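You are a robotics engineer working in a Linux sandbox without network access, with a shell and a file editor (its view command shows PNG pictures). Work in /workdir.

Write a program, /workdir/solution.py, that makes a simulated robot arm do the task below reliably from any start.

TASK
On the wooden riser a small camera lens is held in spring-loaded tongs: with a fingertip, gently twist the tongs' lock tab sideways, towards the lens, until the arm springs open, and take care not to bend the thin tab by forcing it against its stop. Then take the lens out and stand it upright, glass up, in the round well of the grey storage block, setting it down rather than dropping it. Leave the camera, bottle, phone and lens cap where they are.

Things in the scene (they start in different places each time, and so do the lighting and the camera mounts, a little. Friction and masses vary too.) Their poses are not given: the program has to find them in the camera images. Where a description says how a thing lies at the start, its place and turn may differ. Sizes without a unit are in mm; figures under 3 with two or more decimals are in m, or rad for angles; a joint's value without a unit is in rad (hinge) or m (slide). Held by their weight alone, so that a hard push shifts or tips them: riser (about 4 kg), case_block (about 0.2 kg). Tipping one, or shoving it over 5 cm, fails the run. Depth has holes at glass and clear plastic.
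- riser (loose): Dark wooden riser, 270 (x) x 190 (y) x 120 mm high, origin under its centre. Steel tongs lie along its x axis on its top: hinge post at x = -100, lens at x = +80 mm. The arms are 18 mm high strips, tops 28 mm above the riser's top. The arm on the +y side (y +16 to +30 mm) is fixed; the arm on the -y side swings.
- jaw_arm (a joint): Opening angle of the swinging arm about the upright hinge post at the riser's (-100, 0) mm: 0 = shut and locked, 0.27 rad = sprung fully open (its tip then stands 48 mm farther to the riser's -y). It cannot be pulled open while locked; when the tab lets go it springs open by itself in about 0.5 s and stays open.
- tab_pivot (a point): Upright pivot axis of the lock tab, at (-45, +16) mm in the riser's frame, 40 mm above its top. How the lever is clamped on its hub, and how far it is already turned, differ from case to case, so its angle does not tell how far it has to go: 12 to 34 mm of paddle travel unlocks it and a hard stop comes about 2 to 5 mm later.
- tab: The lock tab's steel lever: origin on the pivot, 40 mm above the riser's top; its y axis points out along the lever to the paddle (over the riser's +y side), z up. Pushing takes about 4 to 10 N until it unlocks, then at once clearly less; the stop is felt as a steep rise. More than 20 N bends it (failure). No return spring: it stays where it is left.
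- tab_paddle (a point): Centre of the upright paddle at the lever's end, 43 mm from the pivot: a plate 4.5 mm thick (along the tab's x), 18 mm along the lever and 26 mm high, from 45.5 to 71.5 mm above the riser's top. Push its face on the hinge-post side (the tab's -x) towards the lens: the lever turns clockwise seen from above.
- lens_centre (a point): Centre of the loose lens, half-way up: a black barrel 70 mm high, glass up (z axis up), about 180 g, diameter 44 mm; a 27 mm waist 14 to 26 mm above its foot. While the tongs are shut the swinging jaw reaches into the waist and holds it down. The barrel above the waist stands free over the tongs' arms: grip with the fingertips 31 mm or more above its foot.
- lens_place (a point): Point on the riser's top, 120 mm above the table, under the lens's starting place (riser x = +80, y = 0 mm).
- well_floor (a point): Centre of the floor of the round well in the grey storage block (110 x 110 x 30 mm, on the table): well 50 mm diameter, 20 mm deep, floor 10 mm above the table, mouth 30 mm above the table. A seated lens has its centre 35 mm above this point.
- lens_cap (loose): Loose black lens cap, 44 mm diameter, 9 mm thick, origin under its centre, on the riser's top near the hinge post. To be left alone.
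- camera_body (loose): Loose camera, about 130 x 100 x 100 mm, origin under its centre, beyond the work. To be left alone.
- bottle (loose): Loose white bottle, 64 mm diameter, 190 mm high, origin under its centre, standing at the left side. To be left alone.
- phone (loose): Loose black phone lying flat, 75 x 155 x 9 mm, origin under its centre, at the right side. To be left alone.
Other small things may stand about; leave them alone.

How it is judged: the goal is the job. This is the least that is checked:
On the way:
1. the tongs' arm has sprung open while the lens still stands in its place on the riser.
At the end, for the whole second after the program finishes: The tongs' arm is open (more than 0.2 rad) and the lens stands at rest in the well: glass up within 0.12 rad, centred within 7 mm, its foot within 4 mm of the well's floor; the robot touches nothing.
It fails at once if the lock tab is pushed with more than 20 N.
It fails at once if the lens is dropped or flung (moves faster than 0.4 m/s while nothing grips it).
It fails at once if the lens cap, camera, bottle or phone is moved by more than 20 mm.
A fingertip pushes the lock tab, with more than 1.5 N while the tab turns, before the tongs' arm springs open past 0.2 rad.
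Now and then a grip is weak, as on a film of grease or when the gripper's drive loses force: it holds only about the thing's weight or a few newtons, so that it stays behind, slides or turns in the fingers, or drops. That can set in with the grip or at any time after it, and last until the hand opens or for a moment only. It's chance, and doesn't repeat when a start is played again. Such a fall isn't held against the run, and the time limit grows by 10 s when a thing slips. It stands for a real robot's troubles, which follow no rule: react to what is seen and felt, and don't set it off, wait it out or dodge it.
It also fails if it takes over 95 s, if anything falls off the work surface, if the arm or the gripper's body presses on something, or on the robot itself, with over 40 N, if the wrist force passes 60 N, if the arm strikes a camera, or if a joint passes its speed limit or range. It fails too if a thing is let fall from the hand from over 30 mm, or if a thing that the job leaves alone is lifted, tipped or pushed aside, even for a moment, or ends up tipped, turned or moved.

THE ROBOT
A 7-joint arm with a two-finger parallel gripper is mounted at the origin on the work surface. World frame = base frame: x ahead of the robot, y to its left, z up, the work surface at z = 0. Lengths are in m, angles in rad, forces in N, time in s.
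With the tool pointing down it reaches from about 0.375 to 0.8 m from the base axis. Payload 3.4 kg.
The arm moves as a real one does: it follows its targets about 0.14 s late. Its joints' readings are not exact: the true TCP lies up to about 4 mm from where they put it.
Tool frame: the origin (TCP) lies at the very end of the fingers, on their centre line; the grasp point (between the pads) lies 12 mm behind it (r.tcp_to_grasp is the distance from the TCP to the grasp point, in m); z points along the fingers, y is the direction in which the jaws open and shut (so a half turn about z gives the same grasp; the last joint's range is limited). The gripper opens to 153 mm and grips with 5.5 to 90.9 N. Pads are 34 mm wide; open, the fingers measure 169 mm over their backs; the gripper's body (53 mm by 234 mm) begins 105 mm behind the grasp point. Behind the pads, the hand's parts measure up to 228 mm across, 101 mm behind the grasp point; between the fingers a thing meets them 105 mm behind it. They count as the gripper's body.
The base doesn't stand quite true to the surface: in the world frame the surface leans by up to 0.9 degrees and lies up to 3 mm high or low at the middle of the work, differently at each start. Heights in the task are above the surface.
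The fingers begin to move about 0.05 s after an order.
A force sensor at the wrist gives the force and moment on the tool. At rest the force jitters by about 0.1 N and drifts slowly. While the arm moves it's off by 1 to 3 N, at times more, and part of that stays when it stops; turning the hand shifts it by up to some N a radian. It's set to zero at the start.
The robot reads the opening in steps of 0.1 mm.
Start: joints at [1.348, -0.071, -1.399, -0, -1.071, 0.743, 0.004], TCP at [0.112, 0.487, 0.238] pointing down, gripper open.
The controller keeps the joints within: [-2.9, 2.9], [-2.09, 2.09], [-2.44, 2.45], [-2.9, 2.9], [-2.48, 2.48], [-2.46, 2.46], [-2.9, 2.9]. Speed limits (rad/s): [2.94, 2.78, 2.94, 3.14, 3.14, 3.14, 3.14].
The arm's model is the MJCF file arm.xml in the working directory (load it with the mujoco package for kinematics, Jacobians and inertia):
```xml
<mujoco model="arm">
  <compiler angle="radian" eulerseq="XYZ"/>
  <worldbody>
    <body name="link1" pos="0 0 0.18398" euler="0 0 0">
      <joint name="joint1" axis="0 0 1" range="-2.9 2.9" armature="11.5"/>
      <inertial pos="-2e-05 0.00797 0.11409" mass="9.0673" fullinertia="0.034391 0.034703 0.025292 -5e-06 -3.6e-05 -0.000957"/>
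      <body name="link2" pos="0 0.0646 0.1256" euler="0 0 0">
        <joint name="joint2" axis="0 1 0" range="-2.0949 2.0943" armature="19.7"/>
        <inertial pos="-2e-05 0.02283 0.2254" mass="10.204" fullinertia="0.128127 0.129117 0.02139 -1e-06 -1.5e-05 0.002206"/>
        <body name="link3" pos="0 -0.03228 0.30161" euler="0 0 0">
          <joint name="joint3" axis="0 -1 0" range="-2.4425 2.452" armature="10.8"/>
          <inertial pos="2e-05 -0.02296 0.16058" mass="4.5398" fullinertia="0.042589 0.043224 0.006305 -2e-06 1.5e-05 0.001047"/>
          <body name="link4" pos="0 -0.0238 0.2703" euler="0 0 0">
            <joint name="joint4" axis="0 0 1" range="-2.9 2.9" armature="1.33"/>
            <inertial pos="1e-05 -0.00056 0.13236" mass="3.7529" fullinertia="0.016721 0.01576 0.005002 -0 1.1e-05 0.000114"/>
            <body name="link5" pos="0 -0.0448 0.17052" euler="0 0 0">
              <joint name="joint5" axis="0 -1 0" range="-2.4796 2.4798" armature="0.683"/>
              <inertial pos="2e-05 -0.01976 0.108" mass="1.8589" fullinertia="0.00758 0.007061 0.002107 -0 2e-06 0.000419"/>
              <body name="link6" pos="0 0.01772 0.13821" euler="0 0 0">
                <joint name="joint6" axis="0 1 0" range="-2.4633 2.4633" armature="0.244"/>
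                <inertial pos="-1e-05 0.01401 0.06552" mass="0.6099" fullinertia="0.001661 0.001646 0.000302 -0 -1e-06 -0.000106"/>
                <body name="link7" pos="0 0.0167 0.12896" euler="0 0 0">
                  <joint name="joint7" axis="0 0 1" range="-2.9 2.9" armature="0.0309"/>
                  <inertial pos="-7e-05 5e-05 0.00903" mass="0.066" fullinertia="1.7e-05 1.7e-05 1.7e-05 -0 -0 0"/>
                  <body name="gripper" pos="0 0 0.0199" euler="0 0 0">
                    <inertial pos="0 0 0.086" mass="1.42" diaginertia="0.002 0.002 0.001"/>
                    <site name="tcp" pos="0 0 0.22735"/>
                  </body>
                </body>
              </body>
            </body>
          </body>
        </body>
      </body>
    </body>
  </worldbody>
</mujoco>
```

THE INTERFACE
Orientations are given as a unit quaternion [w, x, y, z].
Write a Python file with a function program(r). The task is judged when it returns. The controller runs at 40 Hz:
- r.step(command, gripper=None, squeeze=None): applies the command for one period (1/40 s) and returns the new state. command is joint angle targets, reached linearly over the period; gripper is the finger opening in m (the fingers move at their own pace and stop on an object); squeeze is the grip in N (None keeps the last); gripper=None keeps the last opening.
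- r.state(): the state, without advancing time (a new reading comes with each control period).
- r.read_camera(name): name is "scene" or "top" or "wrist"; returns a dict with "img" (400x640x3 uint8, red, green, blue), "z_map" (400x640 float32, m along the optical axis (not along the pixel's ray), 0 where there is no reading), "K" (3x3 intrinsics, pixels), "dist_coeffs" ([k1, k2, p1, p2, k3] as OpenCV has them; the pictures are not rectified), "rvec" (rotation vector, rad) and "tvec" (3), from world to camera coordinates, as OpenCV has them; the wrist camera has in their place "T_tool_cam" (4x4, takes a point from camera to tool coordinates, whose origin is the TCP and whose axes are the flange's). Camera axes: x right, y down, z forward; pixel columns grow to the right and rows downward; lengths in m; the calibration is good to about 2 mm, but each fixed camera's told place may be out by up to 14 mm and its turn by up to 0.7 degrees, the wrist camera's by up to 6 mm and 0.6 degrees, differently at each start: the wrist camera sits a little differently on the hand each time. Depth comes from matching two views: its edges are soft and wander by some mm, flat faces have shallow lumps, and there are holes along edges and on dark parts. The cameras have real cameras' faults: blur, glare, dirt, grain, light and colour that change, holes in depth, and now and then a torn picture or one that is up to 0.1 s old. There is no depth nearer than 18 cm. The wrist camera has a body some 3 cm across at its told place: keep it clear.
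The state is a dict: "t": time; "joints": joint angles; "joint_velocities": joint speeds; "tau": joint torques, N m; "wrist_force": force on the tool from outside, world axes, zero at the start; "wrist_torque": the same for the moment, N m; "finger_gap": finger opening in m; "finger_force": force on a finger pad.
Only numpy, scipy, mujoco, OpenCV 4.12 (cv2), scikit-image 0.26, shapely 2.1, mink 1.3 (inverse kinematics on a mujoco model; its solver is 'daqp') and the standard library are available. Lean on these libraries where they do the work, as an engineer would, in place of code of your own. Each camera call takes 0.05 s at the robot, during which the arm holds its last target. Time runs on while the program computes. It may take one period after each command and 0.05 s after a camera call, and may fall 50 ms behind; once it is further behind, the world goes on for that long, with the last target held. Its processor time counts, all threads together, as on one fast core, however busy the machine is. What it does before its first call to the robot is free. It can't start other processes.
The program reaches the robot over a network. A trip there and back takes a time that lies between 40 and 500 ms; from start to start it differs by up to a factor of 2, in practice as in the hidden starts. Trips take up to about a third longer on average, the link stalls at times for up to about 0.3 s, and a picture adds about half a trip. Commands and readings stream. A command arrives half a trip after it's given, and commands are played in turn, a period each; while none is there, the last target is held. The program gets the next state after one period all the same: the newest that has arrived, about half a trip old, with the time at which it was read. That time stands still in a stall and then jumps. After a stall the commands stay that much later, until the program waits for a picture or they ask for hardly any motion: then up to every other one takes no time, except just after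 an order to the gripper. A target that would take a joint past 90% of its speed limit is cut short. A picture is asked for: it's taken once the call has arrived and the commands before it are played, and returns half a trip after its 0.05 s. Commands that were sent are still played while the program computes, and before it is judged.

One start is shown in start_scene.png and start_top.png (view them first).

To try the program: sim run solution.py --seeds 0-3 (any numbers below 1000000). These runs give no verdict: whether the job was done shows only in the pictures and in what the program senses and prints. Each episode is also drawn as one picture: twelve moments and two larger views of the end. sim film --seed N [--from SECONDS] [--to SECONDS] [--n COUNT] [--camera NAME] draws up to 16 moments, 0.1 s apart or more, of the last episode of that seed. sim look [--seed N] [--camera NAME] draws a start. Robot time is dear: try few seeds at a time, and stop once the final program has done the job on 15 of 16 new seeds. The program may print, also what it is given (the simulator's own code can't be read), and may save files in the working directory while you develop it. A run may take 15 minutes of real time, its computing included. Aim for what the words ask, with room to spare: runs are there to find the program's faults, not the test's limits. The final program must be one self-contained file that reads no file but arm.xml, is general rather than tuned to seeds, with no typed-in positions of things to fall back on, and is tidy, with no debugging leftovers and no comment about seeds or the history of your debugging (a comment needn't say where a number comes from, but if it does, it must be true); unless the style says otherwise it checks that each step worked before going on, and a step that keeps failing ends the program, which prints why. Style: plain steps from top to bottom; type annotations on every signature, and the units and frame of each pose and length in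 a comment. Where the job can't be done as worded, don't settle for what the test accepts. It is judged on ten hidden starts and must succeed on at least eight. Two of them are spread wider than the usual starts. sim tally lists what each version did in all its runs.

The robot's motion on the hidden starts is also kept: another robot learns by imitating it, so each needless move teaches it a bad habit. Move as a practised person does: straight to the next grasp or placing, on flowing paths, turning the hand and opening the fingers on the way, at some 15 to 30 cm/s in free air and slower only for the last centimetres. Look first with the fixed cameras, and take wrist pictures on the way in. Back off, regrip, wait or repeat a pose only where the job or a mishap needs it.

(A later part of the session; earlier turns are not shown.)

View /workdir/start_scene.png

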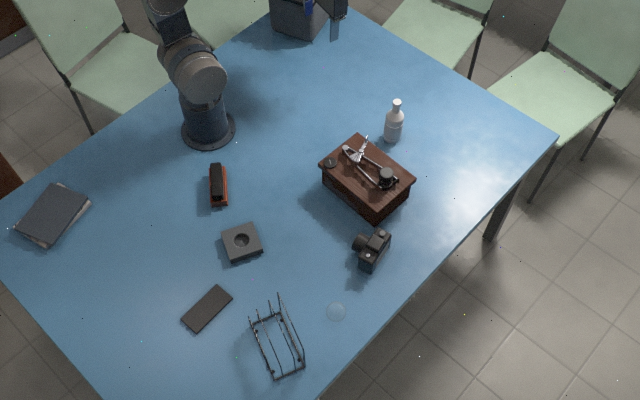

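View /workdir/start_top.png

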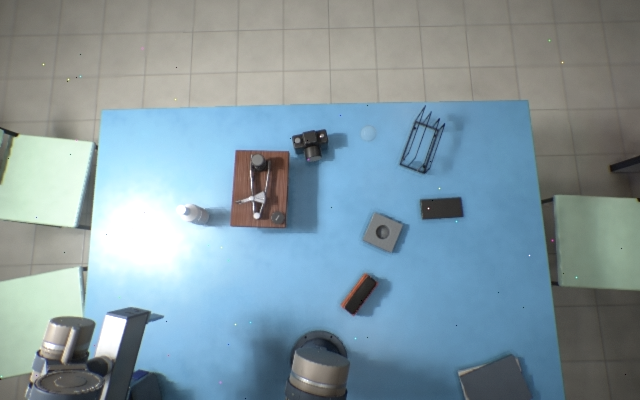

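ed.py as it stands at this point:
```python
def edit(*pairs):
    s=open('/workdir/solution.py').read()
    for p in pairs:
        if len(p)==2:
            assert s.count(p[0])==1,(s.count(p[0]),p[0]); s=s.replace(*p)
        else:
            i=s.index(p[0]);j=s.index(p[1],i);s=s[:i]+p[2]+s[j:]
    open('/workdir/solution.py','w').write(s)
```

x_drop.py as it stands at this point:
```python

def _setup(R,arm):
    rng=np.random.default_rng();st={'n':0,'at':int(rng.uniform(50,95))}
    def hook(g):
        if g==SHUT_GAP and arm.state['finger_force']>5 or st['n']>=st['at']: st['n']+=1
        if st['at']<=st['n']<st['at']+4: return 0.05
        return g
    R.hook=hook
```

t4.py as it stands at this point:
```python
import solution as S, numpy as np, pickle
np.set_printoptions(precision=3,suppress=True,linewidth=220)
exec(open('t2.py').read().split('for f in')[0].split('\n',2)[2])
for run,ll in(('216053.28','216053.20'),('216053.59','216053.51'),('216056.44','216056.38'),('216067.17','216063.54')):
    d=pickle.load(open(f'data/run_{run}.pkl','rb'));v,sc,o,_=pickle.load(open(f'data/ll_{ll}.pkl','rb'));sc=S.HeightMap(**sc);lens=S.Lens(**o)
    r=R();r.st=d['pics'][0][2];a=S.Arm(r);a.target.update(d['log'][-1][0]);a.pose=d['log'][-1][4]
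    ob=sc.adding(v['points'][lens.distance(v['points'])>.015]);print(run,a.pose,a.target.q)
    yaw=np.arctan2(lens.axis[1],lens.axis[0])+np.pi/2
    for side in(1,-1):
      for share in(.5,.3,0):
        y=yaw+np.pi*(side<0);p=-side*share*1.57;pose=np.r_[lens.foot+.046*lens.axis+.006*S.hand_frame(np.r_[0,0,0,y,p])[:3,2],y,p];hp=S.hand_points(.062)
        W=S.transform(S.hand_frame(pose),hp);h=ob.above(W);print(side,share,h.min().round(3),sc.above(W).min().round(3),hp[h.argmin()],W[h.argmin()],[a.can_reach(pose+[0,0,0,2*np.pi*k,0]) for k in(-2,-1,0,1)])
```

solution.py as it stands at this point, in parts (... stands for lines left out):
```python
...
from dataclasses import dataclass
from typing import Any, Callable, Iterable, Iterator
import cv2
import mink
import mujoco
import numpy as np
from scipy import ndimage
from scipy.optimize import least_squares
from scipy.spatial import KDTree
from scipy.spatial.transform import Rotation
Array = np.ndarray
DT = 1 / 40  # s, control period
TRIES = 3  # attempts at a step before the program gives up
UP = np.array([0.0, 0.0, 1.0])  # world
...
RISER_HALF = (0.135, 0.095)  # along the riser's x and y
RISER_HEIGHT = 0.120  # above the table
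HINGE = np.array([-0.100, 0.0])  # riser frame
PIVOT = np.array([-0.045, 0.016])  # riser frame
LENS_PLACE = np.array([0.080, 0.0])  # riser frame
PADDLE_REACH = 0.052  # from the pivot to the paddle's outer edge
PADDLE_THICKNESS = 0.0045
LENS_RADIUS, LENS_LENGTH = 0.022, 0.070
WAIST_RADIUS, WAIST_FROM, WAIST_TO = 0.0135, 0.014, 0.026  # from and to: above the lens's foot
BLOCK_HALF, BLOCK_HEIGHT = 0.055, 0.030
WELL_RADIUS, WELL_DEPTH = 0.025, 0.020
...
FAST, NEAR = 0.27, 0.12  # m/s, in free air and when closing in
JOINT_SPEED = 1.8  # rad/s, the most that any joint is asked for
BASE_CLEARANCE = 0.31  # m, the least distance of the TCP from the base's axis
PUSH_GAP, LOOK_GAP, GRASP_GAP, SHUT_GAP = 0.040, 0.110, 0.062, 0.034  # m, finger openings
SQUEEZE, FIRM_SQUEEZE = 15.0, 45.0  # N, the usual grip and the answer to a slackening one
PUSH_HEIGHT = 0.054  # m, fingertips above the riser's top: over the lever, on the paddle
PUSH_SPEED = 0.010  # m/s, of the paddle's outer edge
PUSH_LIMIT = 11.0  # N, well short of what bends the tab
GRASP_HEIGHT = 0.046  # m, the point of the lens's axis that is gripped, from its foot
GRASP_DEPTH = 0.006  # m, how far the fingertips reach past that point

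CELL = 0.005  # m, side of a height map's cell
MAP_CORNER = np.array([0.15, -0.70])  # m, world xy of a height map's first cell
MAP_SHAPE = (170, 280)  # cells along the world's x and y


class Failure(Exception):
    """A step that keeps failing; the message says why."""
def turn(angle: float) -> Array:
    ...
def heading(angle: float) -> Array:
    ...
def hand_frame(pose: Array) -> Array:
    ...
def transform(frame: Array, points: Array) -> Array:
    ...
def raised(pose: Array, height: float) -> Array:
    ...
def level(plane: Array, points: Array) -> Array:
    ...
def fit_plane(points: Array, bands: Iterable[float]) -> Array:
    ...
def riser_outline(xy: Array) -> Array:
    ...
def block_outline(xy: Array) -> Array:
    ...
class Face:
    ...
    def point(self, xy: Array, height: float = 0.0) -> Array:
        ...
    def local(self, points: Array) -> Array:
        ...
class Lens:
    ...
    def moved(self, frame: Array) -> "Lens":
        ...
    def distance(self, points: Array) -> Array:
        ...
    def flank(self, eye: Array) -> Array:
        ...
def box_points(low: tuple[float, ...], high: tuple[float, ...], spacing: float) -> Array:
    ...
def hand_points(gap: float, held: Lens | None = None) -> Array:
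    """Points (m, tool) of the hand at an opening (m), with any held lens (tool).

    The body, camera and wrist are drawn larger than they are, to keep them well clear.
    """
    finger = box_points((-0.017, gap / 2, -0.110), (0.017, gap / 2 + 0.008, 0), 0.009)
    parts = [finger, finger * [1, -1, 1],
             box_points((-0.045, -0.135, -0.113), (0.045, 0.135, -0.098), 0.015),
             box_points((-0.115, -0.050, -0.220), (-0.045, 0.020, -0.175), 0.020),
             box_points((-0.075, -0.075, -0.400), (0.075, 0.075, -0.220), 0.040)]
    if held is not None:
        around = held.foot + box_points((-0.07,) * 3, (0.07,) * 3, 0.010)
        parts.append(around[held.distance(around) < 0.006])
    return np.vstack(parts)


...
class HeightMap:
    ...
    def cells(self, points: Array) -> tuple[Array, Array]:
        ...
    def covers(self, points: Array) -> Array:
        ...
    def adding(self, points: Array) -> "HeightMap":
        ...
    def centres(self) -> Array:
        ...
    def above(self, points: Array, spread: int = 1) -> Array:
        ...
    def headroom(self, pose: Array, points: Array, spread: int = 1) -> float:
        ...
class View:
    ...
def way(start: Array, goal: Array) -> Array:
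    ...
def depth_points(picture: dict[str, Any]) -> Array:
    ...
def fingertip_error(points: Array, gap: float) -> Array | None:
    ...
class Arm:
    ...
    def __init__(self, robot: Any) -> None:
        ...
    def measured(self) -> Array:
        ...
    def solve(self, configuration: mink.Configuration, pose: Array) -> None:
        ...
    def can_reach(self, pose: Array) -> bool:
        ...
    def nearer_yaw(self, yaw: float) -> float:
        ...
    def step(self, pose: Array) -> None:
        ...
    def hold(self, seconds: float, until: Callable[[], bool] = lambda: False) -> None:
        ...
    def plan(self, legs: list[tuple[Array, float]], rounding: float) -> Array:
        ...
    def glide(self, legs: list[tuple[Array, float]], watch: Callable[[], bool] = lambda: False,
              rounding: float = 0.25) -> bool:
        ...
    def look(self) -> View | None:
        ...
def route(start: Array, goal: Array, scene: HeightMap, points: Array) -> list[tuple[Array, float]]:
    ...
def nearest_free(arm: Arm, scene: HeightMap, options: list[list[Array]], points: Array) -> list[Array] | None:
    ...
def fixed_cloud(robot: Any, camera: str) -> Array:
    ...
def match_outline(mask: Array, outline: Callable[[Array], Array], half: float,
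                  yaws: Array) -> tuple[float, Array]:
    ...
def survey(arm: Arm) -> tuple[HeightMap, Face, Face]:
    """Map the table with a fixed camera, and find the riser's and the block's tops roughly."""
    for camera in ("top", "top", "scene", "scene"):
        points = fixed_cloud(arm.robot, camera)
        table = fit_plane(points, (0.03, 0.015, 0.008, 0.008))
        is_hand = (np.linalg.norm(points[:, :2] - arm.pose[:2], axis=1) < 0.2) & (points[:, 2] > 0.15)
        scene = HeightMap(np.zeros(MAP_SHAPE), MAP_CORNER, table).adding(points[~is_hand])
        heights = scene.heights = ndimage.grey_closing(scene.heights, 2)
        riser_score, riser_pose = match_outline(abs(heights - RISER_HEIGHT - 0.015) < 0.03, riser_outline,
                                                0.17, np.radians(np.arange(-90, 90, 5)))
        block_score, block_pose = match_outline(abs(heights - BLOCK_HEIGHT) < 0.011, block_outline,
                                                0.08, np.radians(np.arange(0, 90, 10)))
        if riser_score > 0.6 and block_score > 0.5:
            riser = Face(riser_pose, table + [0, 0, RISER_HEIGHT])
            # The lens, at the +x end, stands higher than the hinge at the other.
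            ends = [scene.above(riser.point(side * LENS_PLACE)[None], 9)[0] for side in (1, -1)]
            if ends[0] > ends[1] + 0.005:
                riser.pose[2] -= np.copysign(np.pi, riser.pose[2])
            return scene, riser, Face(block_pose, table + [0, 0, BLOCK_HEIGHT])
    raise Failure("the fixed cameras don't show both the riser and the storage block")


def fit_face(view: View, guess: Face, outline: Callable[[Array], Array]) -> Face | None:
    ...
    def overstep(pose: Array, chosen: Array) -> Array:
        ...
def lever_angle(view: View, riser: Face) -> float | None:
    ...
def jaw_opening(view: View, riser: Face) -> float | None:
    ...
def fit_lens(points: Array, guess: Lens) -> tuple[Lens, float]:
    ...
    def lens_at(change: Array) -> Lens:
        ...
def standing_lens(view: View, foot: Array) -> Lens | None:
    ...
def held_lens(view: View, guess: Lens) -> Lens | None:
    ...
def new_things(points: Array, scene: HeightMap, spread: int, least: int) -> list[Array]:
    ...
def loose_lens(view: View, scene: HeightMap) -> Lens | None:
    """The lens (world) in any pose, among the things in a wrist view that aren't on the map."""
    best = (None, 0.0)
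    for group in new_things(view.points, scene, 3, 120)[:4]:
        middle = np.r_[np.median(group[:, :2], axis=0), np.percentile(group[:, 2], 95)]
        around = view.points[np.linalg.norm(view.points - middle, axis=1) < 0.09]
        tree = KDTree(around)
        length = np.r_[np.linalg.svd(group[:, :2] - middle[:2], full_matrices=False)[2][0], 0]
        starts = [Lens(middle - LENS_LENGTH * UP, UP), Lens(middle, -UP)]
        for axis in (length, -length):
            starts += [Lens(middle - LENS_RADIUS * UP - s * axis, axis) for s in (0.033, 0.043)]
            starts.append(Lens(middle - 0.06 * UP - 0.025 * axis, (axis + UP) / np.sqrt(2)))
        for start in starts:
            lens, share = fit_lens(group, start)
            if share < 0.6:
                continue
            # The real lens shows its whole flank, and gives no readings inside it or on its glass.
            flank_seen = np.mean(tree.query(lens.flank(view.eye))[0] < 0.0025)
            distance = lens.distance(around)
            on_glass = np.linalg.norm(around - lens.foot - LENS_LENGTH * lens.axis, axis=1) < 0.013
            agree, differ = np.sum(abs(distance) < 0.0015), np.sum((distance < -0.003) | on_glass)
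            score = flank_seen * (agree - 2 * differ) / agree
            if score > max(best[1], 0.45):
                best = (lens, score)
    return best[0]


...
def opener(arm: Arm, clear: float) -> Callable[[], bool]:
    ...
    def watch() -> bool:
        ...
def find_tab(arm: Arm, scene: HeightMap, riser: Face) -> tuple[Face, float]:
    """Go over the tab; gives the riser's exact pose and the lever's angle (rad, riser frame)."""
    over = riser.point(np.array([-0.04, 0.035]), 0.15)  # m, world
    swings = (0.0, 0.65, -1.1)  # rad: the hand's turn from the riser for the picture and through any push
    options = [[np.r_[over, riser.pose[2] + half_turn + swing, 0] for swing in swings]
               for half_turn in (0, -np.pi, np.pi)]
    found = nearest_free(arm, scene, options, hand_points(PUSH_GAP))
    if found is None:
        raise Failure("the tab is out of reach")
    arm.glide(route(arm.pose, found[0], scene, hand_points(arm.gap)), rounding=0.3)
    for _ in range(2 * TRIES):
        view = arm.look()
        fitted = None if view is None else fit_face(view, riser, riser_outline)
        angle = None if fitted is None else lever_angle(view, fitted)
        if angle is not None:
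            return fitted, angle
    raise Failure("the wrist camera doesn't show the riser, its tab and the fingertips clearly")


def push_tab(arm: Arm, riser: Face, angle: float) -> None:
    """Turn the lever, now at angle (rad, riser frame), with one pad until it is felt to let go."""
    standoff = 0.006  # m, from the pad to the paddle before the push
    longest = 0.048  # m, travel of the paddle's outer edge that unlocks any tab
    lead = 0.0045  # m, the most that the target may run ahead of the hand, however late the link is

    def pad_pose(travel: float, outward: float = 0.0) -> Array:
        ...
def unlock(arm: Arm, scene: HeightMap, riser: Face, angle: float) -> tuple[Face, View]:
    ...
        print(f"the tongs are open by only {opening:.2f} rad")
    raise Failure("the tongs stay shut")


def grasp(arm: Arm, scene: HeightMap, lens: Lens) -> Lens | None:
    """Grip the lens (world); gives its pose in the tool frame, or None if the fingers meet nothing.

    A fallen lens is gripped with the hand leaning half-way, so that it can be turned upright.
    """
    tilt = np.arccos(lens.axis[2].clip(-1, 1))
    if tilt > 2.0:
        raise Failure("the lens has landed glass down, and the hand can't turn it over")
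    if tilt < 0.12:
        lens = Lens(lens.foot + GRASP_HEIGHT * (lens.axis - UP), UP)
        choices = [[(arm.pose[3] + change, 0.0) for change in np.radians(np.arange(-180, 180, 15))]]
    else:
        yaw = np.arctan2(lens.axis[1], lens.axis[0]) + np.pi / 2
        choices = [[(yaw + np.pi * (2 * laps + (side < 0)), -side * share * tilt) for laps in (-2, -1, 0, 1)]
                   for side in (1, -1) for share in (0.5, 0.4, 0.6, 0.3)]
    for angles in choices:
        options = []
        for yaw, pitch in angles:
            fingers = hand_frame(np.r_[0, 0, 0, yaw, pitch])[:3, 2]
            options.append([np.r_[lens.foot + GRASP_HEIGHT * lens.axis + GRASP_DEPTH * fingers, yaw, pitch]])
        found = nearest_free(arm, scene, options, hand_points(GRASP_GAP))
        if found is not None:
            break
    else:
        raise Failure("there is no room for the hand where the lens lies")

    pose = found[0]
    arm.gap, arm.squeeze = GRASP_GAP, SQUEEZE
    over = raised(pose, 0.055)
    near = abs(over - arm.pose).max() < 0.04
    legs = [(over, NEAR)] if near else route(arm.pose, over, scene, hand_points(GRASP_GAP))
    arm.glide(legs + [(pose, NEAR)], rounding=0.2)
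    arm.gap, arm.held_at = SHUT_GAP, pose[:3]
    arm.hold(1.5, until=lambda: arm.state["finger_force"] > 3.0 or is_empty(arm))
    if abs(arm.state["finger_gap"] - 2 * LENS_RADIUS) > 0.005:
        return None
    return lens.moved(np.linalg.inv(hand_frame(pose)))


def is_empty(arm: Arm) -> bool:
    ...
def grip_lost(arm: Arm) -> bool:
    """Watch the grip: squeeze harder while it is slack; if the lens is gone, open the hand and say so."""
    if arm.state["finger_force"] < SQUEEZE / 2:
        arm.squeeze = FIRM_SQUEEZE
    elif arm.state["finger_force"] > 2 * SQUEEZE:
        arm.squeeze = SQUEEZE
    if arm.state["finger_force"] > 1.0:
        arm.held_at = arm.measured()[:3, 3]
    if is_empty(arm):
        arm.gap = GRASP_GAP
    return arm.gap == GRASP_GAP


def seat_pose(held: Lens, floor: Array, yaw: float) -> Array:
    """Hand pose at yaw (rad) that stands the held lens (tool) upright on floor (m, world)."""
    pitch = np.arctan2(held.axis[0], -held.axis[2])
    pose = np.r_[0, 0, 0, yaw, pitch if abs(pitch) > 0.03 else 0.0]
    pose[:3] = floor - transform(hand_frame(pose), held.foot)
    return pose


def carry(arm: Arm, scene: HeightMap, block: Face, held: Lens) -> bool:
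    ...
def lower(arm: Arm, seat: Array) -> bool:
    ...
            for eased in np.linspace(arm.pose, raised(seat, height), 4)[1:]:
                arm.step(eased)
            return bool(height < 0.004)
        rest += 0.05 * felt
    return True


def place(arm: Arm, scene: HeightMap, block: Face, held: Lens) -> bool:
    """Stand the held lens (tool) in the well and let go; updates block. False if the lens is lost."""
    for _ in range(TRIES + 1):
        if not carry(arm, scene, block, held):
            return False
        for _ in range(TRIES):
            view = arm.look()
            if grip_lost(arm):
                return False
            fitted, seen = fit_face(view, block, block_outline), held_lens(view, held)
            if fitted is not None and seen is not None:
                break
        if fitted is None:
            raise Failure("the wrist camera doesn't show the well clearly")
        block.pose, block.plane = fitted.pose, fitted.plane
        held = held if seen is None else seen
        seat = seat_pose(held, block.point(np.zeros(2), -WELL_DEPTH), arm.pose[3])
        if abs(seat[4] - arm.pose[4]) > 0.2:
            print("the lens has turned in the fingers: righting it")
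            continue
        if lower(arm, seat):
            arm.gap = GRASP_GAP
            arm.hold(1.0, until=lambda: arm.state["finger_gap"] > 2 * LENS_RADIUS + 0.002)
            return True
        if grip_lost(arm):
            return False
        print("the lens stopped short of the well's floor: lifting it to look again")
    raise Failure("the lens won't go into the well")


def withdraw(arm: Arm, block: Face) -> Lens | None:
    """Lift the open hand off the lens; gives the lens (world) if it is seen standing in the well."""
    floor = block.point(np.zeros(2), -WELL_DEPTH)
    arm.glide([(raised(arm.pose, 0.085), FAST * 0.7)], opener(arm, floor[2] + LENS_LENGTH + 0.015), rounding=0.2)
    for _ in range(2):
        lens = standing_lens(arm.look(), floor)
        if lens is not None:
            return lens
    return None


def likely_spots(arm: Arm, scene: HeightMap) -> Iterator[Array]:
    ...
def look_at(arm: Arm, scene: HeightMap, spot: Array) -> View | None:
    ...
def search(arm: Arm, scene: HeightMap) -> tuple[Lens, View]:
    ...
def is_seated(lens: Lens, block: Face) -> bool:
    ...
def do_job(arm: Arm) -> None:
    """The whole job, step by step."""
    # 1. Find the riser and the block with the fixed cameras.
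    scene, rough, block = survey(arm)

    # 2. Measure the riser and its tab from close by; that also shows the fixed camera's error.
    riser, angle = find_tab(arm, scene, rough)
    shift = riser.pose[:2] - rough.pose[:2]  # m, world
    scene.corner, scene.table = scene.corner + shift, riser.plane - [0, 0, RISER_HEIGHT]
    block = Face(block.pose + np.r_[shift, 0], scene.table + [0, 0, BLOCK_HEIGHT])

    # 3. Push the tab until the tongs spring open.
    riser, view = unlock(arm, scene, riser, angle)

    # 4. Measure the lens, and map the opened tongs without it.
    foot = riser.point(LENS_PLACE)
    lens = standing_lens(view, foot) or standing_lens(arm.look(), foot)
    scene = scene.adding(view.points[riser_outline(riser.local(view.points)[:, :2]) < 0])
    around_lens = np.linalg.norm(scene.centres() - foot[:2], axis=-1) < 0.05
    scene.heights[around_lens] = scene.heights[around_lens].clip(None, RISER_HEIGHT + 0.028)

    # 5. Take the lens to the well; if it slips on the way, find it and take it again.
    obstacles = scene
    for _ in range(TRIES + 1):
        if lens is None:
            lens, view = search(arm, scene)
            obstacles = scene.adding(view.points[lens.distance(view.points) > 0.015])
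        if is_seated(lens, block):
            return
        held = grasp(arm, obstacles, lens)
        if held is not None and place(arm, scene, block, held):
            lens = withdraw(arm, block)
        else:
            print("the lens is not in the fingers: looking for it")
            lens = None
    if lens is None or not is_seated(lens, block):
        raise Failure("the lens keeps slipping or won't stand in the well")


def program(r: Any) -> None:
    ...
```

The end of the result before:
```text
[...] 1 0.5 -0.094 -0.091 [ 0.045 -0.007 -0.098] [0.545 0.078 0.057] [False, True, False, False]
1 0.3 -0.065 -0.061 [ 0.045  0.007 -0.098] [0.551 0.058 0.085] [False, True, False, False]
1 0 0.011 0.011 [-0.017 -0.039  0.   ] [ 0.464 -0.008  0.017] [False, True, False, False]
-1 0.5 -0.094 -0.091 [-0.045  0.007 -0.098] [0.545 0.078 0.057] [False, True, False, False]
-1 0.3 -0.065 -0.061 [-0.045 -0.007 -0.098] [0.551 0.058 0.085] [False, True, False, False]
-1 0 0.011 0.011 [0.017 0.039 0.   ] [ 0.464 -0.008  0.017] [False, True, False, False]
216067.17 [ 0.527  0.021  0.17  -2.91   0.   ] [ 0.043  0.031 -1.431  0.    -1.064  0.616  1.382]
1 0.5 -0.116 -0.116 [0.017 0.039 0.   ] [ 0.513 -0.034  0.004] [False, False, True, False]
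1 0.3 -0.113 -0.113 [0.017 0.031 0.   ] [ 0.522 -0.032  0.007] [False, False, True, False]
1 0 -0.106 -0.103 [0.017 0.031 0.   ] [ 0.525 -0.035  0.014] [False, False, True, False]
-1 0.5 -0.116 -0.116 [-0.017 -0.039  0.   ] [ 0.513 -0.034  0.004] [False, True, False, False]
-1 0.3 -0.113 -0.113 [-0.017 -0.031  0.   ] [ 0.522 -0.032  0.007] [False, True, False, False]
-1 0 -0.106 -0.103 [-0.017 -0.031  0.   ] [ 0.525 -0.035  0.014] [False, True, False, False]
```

```bash
cd /workdir; python - <<'E'
from ed import edit
edit(
("box_points((-0.045, -0.135, -0.113), (0.045, 0.135, -0.098), 0.015)","box_points((-0.040, -0.130, -0.120), (0.040, 0.130, -0.106), 0.014)"),
("        heights = scene.heights = ndimage.grey_closing(scene.heights, 2)\n",
 "        heights = scene.heights = ndimage.grey_closing(scene.heights, 2)\n        heights[heights < 0.010] = 0  # m: lower lumps are the depth's noise\n"),
("GRASP_DEPTH = 0.006  # m, how far the fingertips reach past that point\n",
 "GRASP_DEPTH = 0.006  # m, how far the fingertips reach past that point\nMOST_LEAN = 1.15  # rad, the farthest from straight down that the hand can lean at the well\n"),
('''    A fallen lens is gripped with the hand leaning half-way, so that it can be turned upright.
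''','''    A fallen lens is gripped with the hand leaning about half-way towards its glass, so that it
    can be turned upright; where there is no room for that, from above.
'''),
("                   for side in (1, -1) for share in (0.5, 0.4, 0.6, 0.3)]",
 "                   for shares in ((0.5, 0.4, 0.6, 0.3), (0.0, -0.15)) for side in (1, -1) for share in shares]"),
("def seat_pose(",'''def lean(held: Lens) -> float:
    """The hand's pitch (rad) at which the held lens (tool) stands upright."""
    return float(np.arctan2(held.axis[0], -held.axis[2]))


def seat_pose('''),
('''    pitch = np.arctan2(held.axis[0], -held.axis[2])
    pose = np.r_[0, 0, 0, yaw, pitch if abs(pitch) > 0.03 else 0.0]
''','''    pose = np.r_[0, 0, 0, yaw, lean(held) if abs(lean(held)) > 0.03 else 0.0]
'''),
('''            arm.gap = GRASP_GAP
            arm.hold(1.0, until=lambda: arm.state["finger_gap"] > 2 * LENS_RADIUS + 0.002)
''','''            release(arm)
'''),
("def place(",'''def release(arm: Arm) -> None:
    """Open the fingers off the lens."""
    arm.gap = GRASP_GAP
    arm.hold(2.0, until=lambda: arm.state["finger_gap"] > 2 * LENS_RADIUS + 0.002)
    if arm.state["finger_force"] > 3.0:
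        raise Failure("the fingers don't open")


def place('''),
("def withdraw(",'''def lay_down(arm: Arm, scene: HeightMap, held: Lens) -> None:
    """Lay the held lens (tool) on open table, turned so that a leaning hand can take it again."""
    xy = scene.centres()  # m, world
    room = ndimage.distance_transform_edt(scene.heights == 0) * CELL  # m, to the nearest thing
    worth = room.clip(0, 0.12) - 0.1 * np.linalg.norm(xy - arm.pose[:2], axis=-1)
    worth[abs(np.linalg.norm(xy, axis=-1) - 0.55) > 0.12] = -np.inf
    spot = xy[np.unravel_index(worth.argmax(), MAP_SHAPE)]
    side = np.sign(lean(held))
    options = []
    for yaw in arm.pose[3] + np.radians(np.arange(-270, 271, 30)):
        pose = np.r_[spot, level(scene.table, spot) + LENS_RADIUS, yaw, lean(held) - side * np.pi / 2]
        pose[:3] -= hand_frame(pose)[:3, :3] @ (held.foot + GRASP_HEIGHT * held.axis)
        options.append([pose, np.r_[pose[:2], pose[2] + 0.005, yaw, -side * np.pi / 4]])
    found = nearest_free(arm, scene, options, hand_points(GRASP_GAP))
    if found is None:
        raise Failure("there is no open place to lay the lens for a better grip")
    over = raised(found[0], 0.06)
    if arm.glide(route(arm.pose, over, scene, hand_points(2 * LENS_RADIUS, held)), lambda: grip_lost(arm)):
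        lower(arm, found[0])
        release(arm)


def withdraw('''),
("    for _ in range(TRIES + 1):\n        if lens is None:","    if lens is None or not is_seated",'''    for _ in range(2 * TRIES):
        if lens is None:
            lens, view = search(arm, scene)
            obstacles = scene.adding(view.points[lens.distance(view.points) > 0.015])
        if is_seated(lens, block):
            return
        held, lens = grasp(arm, obstacles, lens), None
        if held is not None and abs(lean(held)) > MOST_LEAN:
            print("the lens lay in a tight spot: laying it in the open")
            lay_down(arm, scene, held)
        elif held is not None and place(arm, scene, block, held):
            lens = withdraw(arm, block)
        else:
            print("the lens is not in the fingers: looking for it")
'''),
)
E
sed -i 's/rng.uniform(50,95)/rng.uniform(35,65)/' x_drop.py; python mkdev.py x_drop.py; sim run dev.py --seeds 19-21,23-25 | grep -v drawn
```

```text
seed 19: ran (20.4 s, 1.68 s of it while the program computed)
  peaks (forces smoothed over 0.04 s; joint_speed as a share of its limit): {'wrist_N': 7.62, 'joint_speed': 0.47}
  printed:
    10.1-10.1 jaw_opening 0.2638893256834353
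    10.1-10.1 standing_lens [ 0.5805 -0.1745  0.1179 -0.026  -0.0301  0.9992]
    10.1-11.5 grasp [-0.    0.    0.04  0.    0.   -1.  ]
    11.5-13.2 carry False
    the lens is not in the fingers: looking for it
    15.0-15.0 loose_lens None
    17.5-17.5 loose_lens [0.622  0.1863 0.0231 0.0844 0.9961 0.0268]
    18.4-18.4 loose_lens [0.6217 0.1864 0.0231 0.0929 0.9953 0.0261]
    STOPPED there is no room for the hand where the lens lies
    tag 216178.35 min grip 0.0
seed 20: ran (44.44 s, 2.5 s of it while the program computed)
  peaks (forces smoothed over 0.04 s; joint_speed as a share of its limit): {'wrist_N': 9.72, 'joint_speed': 0.5}
  printed:
    10.1-10.1 jaw_opening 0.2832019857997389
    10.1-10.1 standing_lens [ 0.6333 -0.1538  0.1221 -0.0185  0.0134  0.9997]
    10.1-11.6 grasp [-0.    0.    0.04  0.    0.   -1.  ]
    11.6-13.0 carry False
    the lens is not in the fingers: looking for it
    14.5-14.5 loose_lens [ 0.783  -0.0505  0.051  -0.9848 -0.1729 -0.0181]
    16.3-16.3 loose_lens None
    18.8-18.8 loose_lens [ 0.5603  0.0105  0.0223  0.3354 -0.942   0.0124]
    20.3-20.3 loose_lens [ 0.5604  0.0113  0.0208  0.3218 -0.9465  0.0233]
    20.3-24.9 grasp [-0.045   0.     -0.0155  0.9783 -0.      0.2074]
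    the lens lay in a tight spot: laying it in the open
    26.8-27.8 lower False
    29.6-29.6 loose_lens [ 0.4942  0.0811  0.0192  0.1829  0.9831 -0.0013]
    30.4-30.4 loose_lens [ 0.4952  0.0809  0.0204  0.1903  0.9817 -0.0051]
    30.4-35.5 grasp [-0.0326 -0.      0.0264  0.7089  0.     -0.7053]
    35.5-38.4 carry True
    39.0-39.0 held_lens [-0.028  -0.0005  0.0271  0.6989  0.0122 -0.7151]
    39.0-41.5 lower True
    43.0-43.0 standing_lens [0.4318 0.2479 0.0074 0.0071 0.0074 0.9999]
    DONE
    tag 216211.72 min grip 0.0
seed 21: ran (24.77 s, 0.84 s of it while the program computed)
  peaks (forces smoothed over 0.04 s; joint_speed as a share of its limit): {'wrist_N': 7.21, 'joint_speed': 0.38}
  printed:
    9.6-9.6 jaw_opening 0.26413701629736586
    9.6-9.6 standing_lens [ 0.6121  0.1174  0.1186  0.0017 -0.0144  0.9999]
    9.6-11.3 grasp [ 0.   -0.    0.04 -0.    0.   -1.  ]
    11.3-13.4 carry True
    the lens is not in the fingers: looking for it
    15.2-15.2 loose_lens [ 0.4674 -0.0927  0.0321 -0.0061 -0.0302  0.9995]
    16.4-16.4 loose_lens [ 0.4687 -0.0944  0.0329  0.0046 -0.0019  1.    ]
    16.4-18.0 grasp [ 0.    0.    0.04 -0.    0.   -1.  ]
    18.0-18.9 carry True
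    19.4-19.4 held_lens [ 0.0016  0.0006  0.0399 -0.0092 -0.0113 -0.9999]
    19.4-21.8 lower True
    23.4-23.4 standing_lens [ 0.4585 -0.1276  0.0117 -0.0003  0.0048  1.    ]
    DONE
    tag 216182.70 min grip 0.0
seed 23: ran (28.53 s, 1.16 s of it while the program computed)
  peaks (forces smoothed over 0.04 s; joint_speed as a share of its limit): {'wrist_N': 6.68, 'joint_speed': 0.5}
  printed:
    8.9-8.9 jaw_opening 0.26293253568665326
    8.9-8.9 standing_lens [ 0.5879  0.0773  0.1216 -0.0136  0.0054  0.9999]
    8.9-10.3 grasp [ 0.    0.    0.04 -0.    0.   -1.  ]
    10.3-12.3 carry False
    the lens is not in the fingers: looking for it
    13.6-13.6 loose_lens [ 0.5503 -0.1044  0.0538  0.2911 -0.9559  0.0387]
    15.0-15.0 loose_lens [ 0.551  -0.1047  0.0537  0.3025 -0.9525  0.035 ]
    15.0-18.5 grasp [-0.032  -0.      0.0271  0.6946  0.     -0.7194]
    18.5-22.9 carry True
    23.4-23.4 held_lens [-0.0312 -0.0006  0.0294  0.6956  0.0099 -0.7183]
    23.4-25.7 lower True
    27.1-27.1 standing_lens [ 0.5379 -0.1139  0.0126 -0.0261  0.0154  0.9995]
    DONE
    tag 216190.55 min grip 0.0
seed 24: ran (31.52 s, 0.9 s of it while the program computed)
  peaks (forces smoothed over 0.04 s; joint_speed as a share of its limit): {'wrist_N': 8.85, 'joint_speed': 0.52}
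  printed:
    10.8-10.8 jaw_opening 0.2694235101666792
    10.8-10.8 standing_lens [ 0.6563 -0.2952  0.1174  0.001  -0.017   0.9999]
    10.8-12.2 grasp [-0.   -0.    0.04  0.    0.   -1.  ]
    12.2-14.3 carry False
    the lens is not in the fingers: looking for it
    16.0-16.0 loose_lens [ 0.5585 -0.0825  0.0208 -0.3725  0.928   0.01  ]
    17.5-17.5 loose_lens [ 0.5593 -0.0843  0.0202 -0.3771  0.926   0.0155]
    17.5-22.5 grasp [-0.0323 -0.      0.0268  0.7016  0.     -0.7125]
    22.5-25.4 carry True
    26.0-26.0 held_lens [-0.028  -0.0001  0.0257  0.7059 -0.0018 -0.7083]
    26.0-28.4 lower True
    30.1-30.1 standing_lens [ 0.4286  0.2611  0.0123 -0.0275  0.0012  0.9996]
    DONE
    tag 216223.73 min grip 0.0
seed 25: ran (19.08 s, 1.12 s of it while the program computed)
  peaks (forces smoothed over 0.04 s; joint_speed as a share of its limit): {'wrist_N': 6.83, 'joint_speed': 0.42}
  printed:
    10.0-10.0 jaw_opening 0.26127808747548203
    10.0-10.0 standing_lens [ 0.6025  0.1406  0.1181  0.0087 -0.01    0.9999]
    10.0-11.4 grasp [ 0.    0.    0.04 -0.    0.   -1.  ]
    11.4-13.1 carry False
    the lens is not in the fingers: looking for it
    14.5-14.5 loose_lens None
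    16.9-16.9 loose_lens [ 0.6854 -0.159   0.0227 -0.2078  0.9782 -0.004 ]
    17.5-17.5 loose_lens [ 0.6851 -0.1595  0.0214 -0.2057  0.9786 -0.005 ]
    STOPPED there is no room for the hand where the lens lies
    tag 216213.31 min grip 0.0
6 run
```

```bash
cd /workdir; python - <<'E'
import glob,pickle,cv2,numpy as np
I=[]
for f in sorted(glob.glob('data/ll_2161[6-9]*')+glob.glob('data/ll_2162*')):
    v,sc,o,im=pickle.load(open(f,'rb'))
    if o is not None and any(np.linalg.norm(o['foot'][:2]-p)<.001 for p in([.6217,.1864],[.783,-.0505],[.6851,-.1595],[.5604,.0113])): I.append(im[...,::-1]);print(f,o)
cv2.imwrite('m.png',np.vstack([np.hstack(I[:2]),np.hstack(I[-2:])]))
E
```

View /workdir/m.png

```text
data/ll_216170.23.pkl {'foot': array([ 0.78301955, -0.05045266,  0.05104525]), 'axis': array([-0.98477016, -0.17291698, -0.01809582])}
data/ll_216175.73.pkl {'foot': array([0.62196144, 0.18630372, 0.02309035]), 'axis': array([0.08442377, 0.99606848, 0.02683679])}
data/ll_216178.28.pkl {'foot': array([0.62170935, 0.18640611, 0.02312581]), 'axis': array([0.09292854, 0.99532971, 0.0261353 ])}
data/ll_216178.81.pkl {'foot': array([0.56032681, 0.01049046, 0.02234992]), 'axis': array([ 0.33542245, -0.94198681,  0.01235469])}
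data/ll_216181.74.pkl {'foot': array([0.56043772, 0.01128869, 0.02078142]), 'axis': array([ 0.32179224, -0.94652458,  0.02325891])}
data/ll_216211.70.pkl {'foot': array([ 0.68543342, -0.15898389,  0.022654  ]), 'axis': array([-0.20781289,  0.97816042, -0.00399873])}
data/ll_216213.25.pkl {'foot': array([ 0.68513246, -0.15954727,  0.02140976]), 'axis': array([-0.20572751,  0.9785964 , -0.0050283 ])}
```

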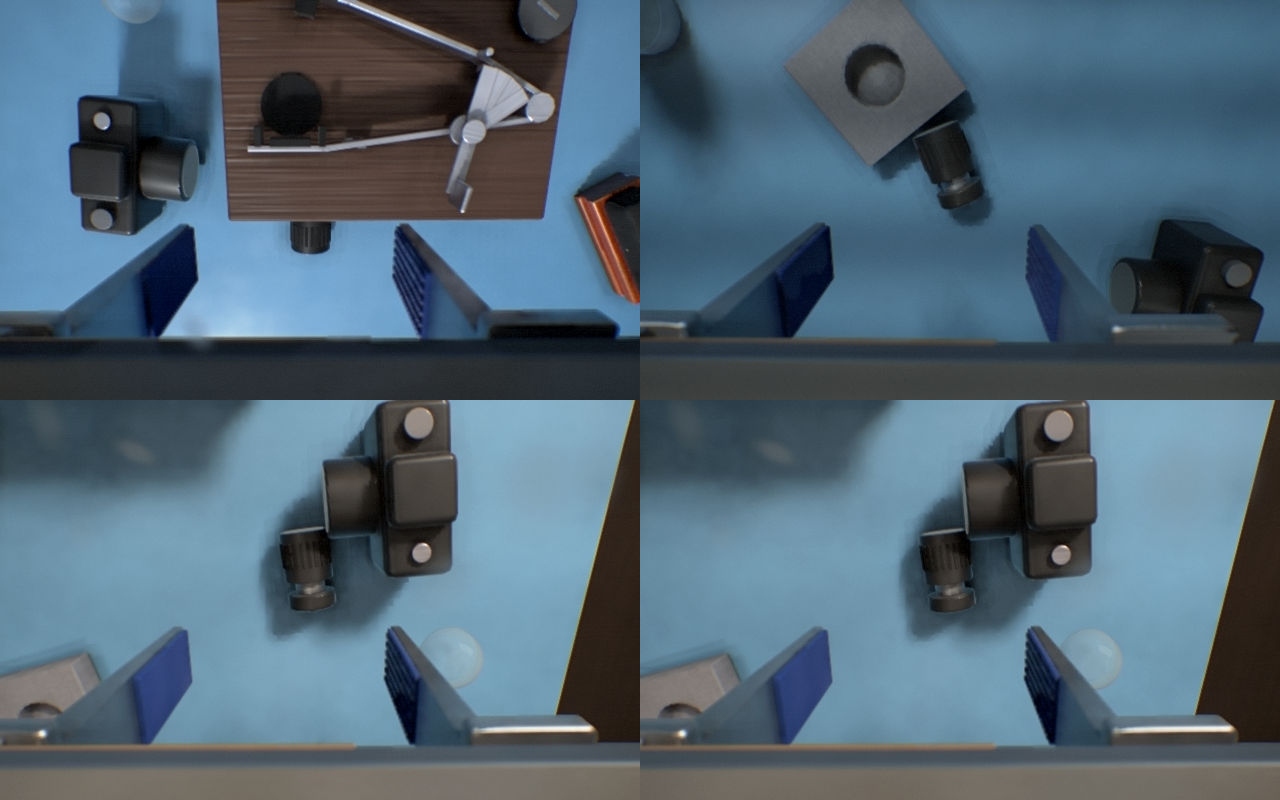

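```bash
cd /workdir; python - <<'E'
from ed import edit
edit(
("            if share < 0.6:\n                continue\n","            barrel = lens.foot + np.outer([0.035, 0.055], lens.axis)\n            if share < 0.6 or scene.above(barrel, 3).min() < -0.005:  # no fit, or part of a mapped thing\n                continue\n"),
("    if tilt < 0.12:\n        lens = Lens(","    pose = found[0]",'''    if tilt < 0.12:
        lens = Lens(lens.foot + GRASP_HEIGHT * (lens.axis - UP), UP)
        grips = [(arm.pose[3] + np.radians(np.arange(-180, 180, 15)), 0.0, GRASP_HEIGHT)]
    else:
        yaws = np.arctan2(lens.axis[1], lens.axis[0]) + np.pi / 2 + 2 * np.pi * np.arange(-2, 2)
        grips = [(yaws + np.pi * (side < 0), -side * share * tilt, height)
                 for shares, height in (((0.5, 0.4, 0.6, 0.3, 0.0), GRASP_HEIGHT), ((0.0, -0.15), 0.022))
                 for share in shares for side in (1, -1)]
    for yaws, pitch, height in grips:  # best first; rad, rad and m from the lens's foot
        options = []
        for yaw in yaws:
            fingers = hand_frame(np.r_[0, 0, 0, yaw, pitch])[:3, 2]
            options.append([np.r_[lens.foot + height * lens.axis + GRASP_DEPTH * fingers, yaw, pitch]])
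        found = nearest_free(arm, scene, options, hand_points(GRASP_GAP))
        if found is not None:
            break
    else:
        raise Failure("there is no room for the hand where the lens lies")

'''),
)
E
cat > t5.py <<'E'
import solution as S, numpy as np, pickle,glob
np.set_printoptions(precision=3,suppress=True,linewidth=220)
exec(open('t2.py').read().split('for f in')[0].split('\n',2)[2])
for f in sorted(glob.glob('data/ll_*')):
    v,sc,o,_=pickle.load(open(f,'rb'));v.pop('hand',None);l=S.loose_lens(S.View(**v),S.HeightMap(**sc))
    if (l is None)!=(o is None) or (l and np.linalg.norm(l.foot-o['foot'])>.002): print(f,o,l)
for run,ll in(('216178.35','216178.28'),('216213.31','216213.25'),('216053.28','216053.20'),('216056.44','216056.38')):
    d=pickle.load(open(f'data/run_{run}.pkl','rb'));v,sc,o,_=pickle.load(open(f'data/ll_{ll}.pkl','rb'));sc=S.HeightMap(**sc);lens=S.Lens(**o)
    r=R();r.st=dict(d['pics'][0][2],finger_gap=.043,finger_force=10);a=S.Arm(r);a.target.update(d['log'][-1][0]);a.pose=d['log'][-1][4]
    try: print(run,S.grasp(a,sc.adding(v['points'][lens.distance(v['points'])>.015]),lens))
    except S.Failure as e: print(run,e)
E
python t5.py; python mkdev.py x_drop.py; sim run dev.py --seeds 19,25-27 | grep -v drawn
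```

```text
data/ll_216170.23.pkl {'foot': array([ 0.783, -0.05 ,  0.051]), 'axis': array([-0.985, -0.173, -0.018])} None
data/ll_216175.73.pkl {'foot': array([0.622, 0.186, 0.023]), 'axis': array([0.084, 0.996, 0.027])} Lens(foot=array([0.629, 0.259, 0.025]), axis=array([-0.099, -0.994, -0.033]))
data/ll_216178.28.pkl {'foot': array([0.622, 0.186, 0.023]), 'axis': array([0.093, 0.995, 0.026])} None
216178.35 Lens(foot=array([-0.022,  0.   , -0.005]), axis=array([ 1.   , -0.   , -0.026]))
216213.31 Lens(foot=array([-0.022,  0.   , -0.006]), axis=array([1.   , 0.   , 0.005]))
216053.28 Lens(foot=array([-0.041,  0.   ,  0.016]), axis=array([ 0.882,  0.   , -0.47 ]))
216056.44 Lens(foot=array([-0.046,  0.   , -0.006]), axis=array([ 1.   , -0.   ,  0.009]))
seed 19: ran (18.19 s, 1.02 s of it while the program computed)
  peaks (forces smoothed over 0.04 s; joint_speed as a share of its limit): {'wrist_N': 7.69, 'joint_speed': 0.47}
  printed:
    10.1-10.1 jaw_opening 0.263768824496714
    10.1-10.1 standing_lens [ 0.5799 -0.1746  0.1178 -0.012  -0.0292  0.9995]
    10.1-11.5 grasp [ 0.    0.    0.04  0.    0.   -1.  ]
    11.5-13.4 carry False
    the lens is not in the fingers: looking for it
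    15.0-15.0 loose_lens [ 0.5828 -0.0211  0.0694  0.0101  0.0433 -0.999 ]
    16.5-16.5 loose_lens [ 0.5829 -0.0206  0.0705  0.0196  0.0164 -0.9997]
    STOPPED the lens has landed glass down, and the hand can't turn it over
    tag 216310.49 min grip 0.0
seed 25: ran (24.22 s, 1.01 s of it while the program computed)
  peaks (forces smoothed over 0.04 s; joint_speed as a share of its limit): {'wrist_N': 8.32, 'joint_speed': 0.42}
  printed:
    10.0-10.0 jaw_opening 0.26127808747548203
    10.0-10.0 standing_lens [ 0.6025  0.1406  0.1181  0.0087 -0.01    0.9999]
    10.0-11.4 grasp [ 0.    0.    0.04 -0.    0.   -1.  ]
    11.4-13.4 carry False
    the lens is not in the fingers: looking for it
    14.8-14.8 loose_lens [ 0.5216 -0.0635  0.0003  0.0086 -0.0052  0.9999]
    14.8-16.9 grasp [ 0.    0.    0.04 -0.    0.   -1.  ]
    16.9-18.6 carry True
    19.0-19.0 held_lens [-0.0005  0.0007  0.0424  0.0015 -0.0107 -0.9999]
    19.0-21.3 lower True
    22.8-22.8 standing_lens [ 0.4238 -0.3011  0.0112  0.0029 -0.0064  1.    ]
    DONE
    tag 216321.73 min grip 0.0
seed 26: ran (26.27 s, 1.66 s of it while the program computed)
  peaks (forces smoothed over 0.04 s; joint_speed as a share of its limit): {'wrist_N': 6.95, 'joint_speed': 0.32}
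  printed:
    8.2-8.2 jaw_opening 0.26370809261699235
    8.2-8.2 standing_lens [ 0.632   0.3054  0.1153  0.0159 -0.0094  0.9998]
    8.2-9.6 grasp [-0.    0.    0.04  0.    0.   -1.  ]
    9.6-11.3 carry False
    the lens is not in the fingers: looking for it
    12.8-12.8 loose_lens [ 0.5991  0.1321  0.0174  0.0252 -0.9995  0.021 ]
    14.4-14.4 loose_lens [ 0.6032  0.1321  0.0177  0.0104 -0.9998  0.0169]
    15.2-15.2 loose_lens [ 0.6025  0.132   0.0175  0.0132 -0.9998  0.0148]
    15.2-18.1 grasp [-0.037   0.      0.0214  0.8038  0.     -0.5949]
    18.1-20.9 carry True
    21.3-21.3 held_lens [-0.0359  0.001   0.0209  0.8041 -0.0192 -0.5942]
    21.3-23.5 lower True
    24.9-24.9 standing_lens [ 0.4809 -0.164   0.0069  0.0072 -0.0065  1.    ]
    DONE
    tag 216327.97 min grip 0.0
seed 27: ran (27.5 s, 0.82 s of it while the program computed)
  peaks (forces smoothed over 0.04 s; joint_speed as a share of its limit): {'wrist_N': 8.17, 'joint_speed': 0.31}
  printed:
    9.2-9.2 jaw_opening 0.26695458209325496
    9.2-9.2 standing_lens [ 0.6336 -0.2455  0.1197 -0.019  -0.0362  0.9992]
    9.2-10.6 grasp [ 0.    0.    0.04 -0.    0.   -1.  ]
    10.6-11.6 carry False
    the lens is not in the fingers: looking for it
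    12.7-12.7 loose_lens [ 0.6329 -0.2443  0.12   -0.0355 -0.0446  0.9984]
    12.7-14.3 grasp [-0.    0.    0.04 -0.    0.   -1.  ]
    14.3-15.4 carry False
    the lens is not in the fingers: looking for it
    16.8-16.8 loose_lens [ 0.6277 -0.2475  0.1203 -0.0227 -0.0297  0.9993]
    16.8-18.5 grasp [-0.   -0.    0.04 -0.    0.   -1.  ]
    18.5-21.4 carry True
    22.0-22.0 held_lens [ 0.0012 -0.0003  0.0404  0.0107  0.0062 -0.9999]
    22.0-24.5 lower True
    26.1-26.1 standing_lens [ 0.4161  0.2993  0.0118 -0.026  -0.0245  0.9994]
    DONE
    tag 216335.12 min grip 0.0
4 run
```

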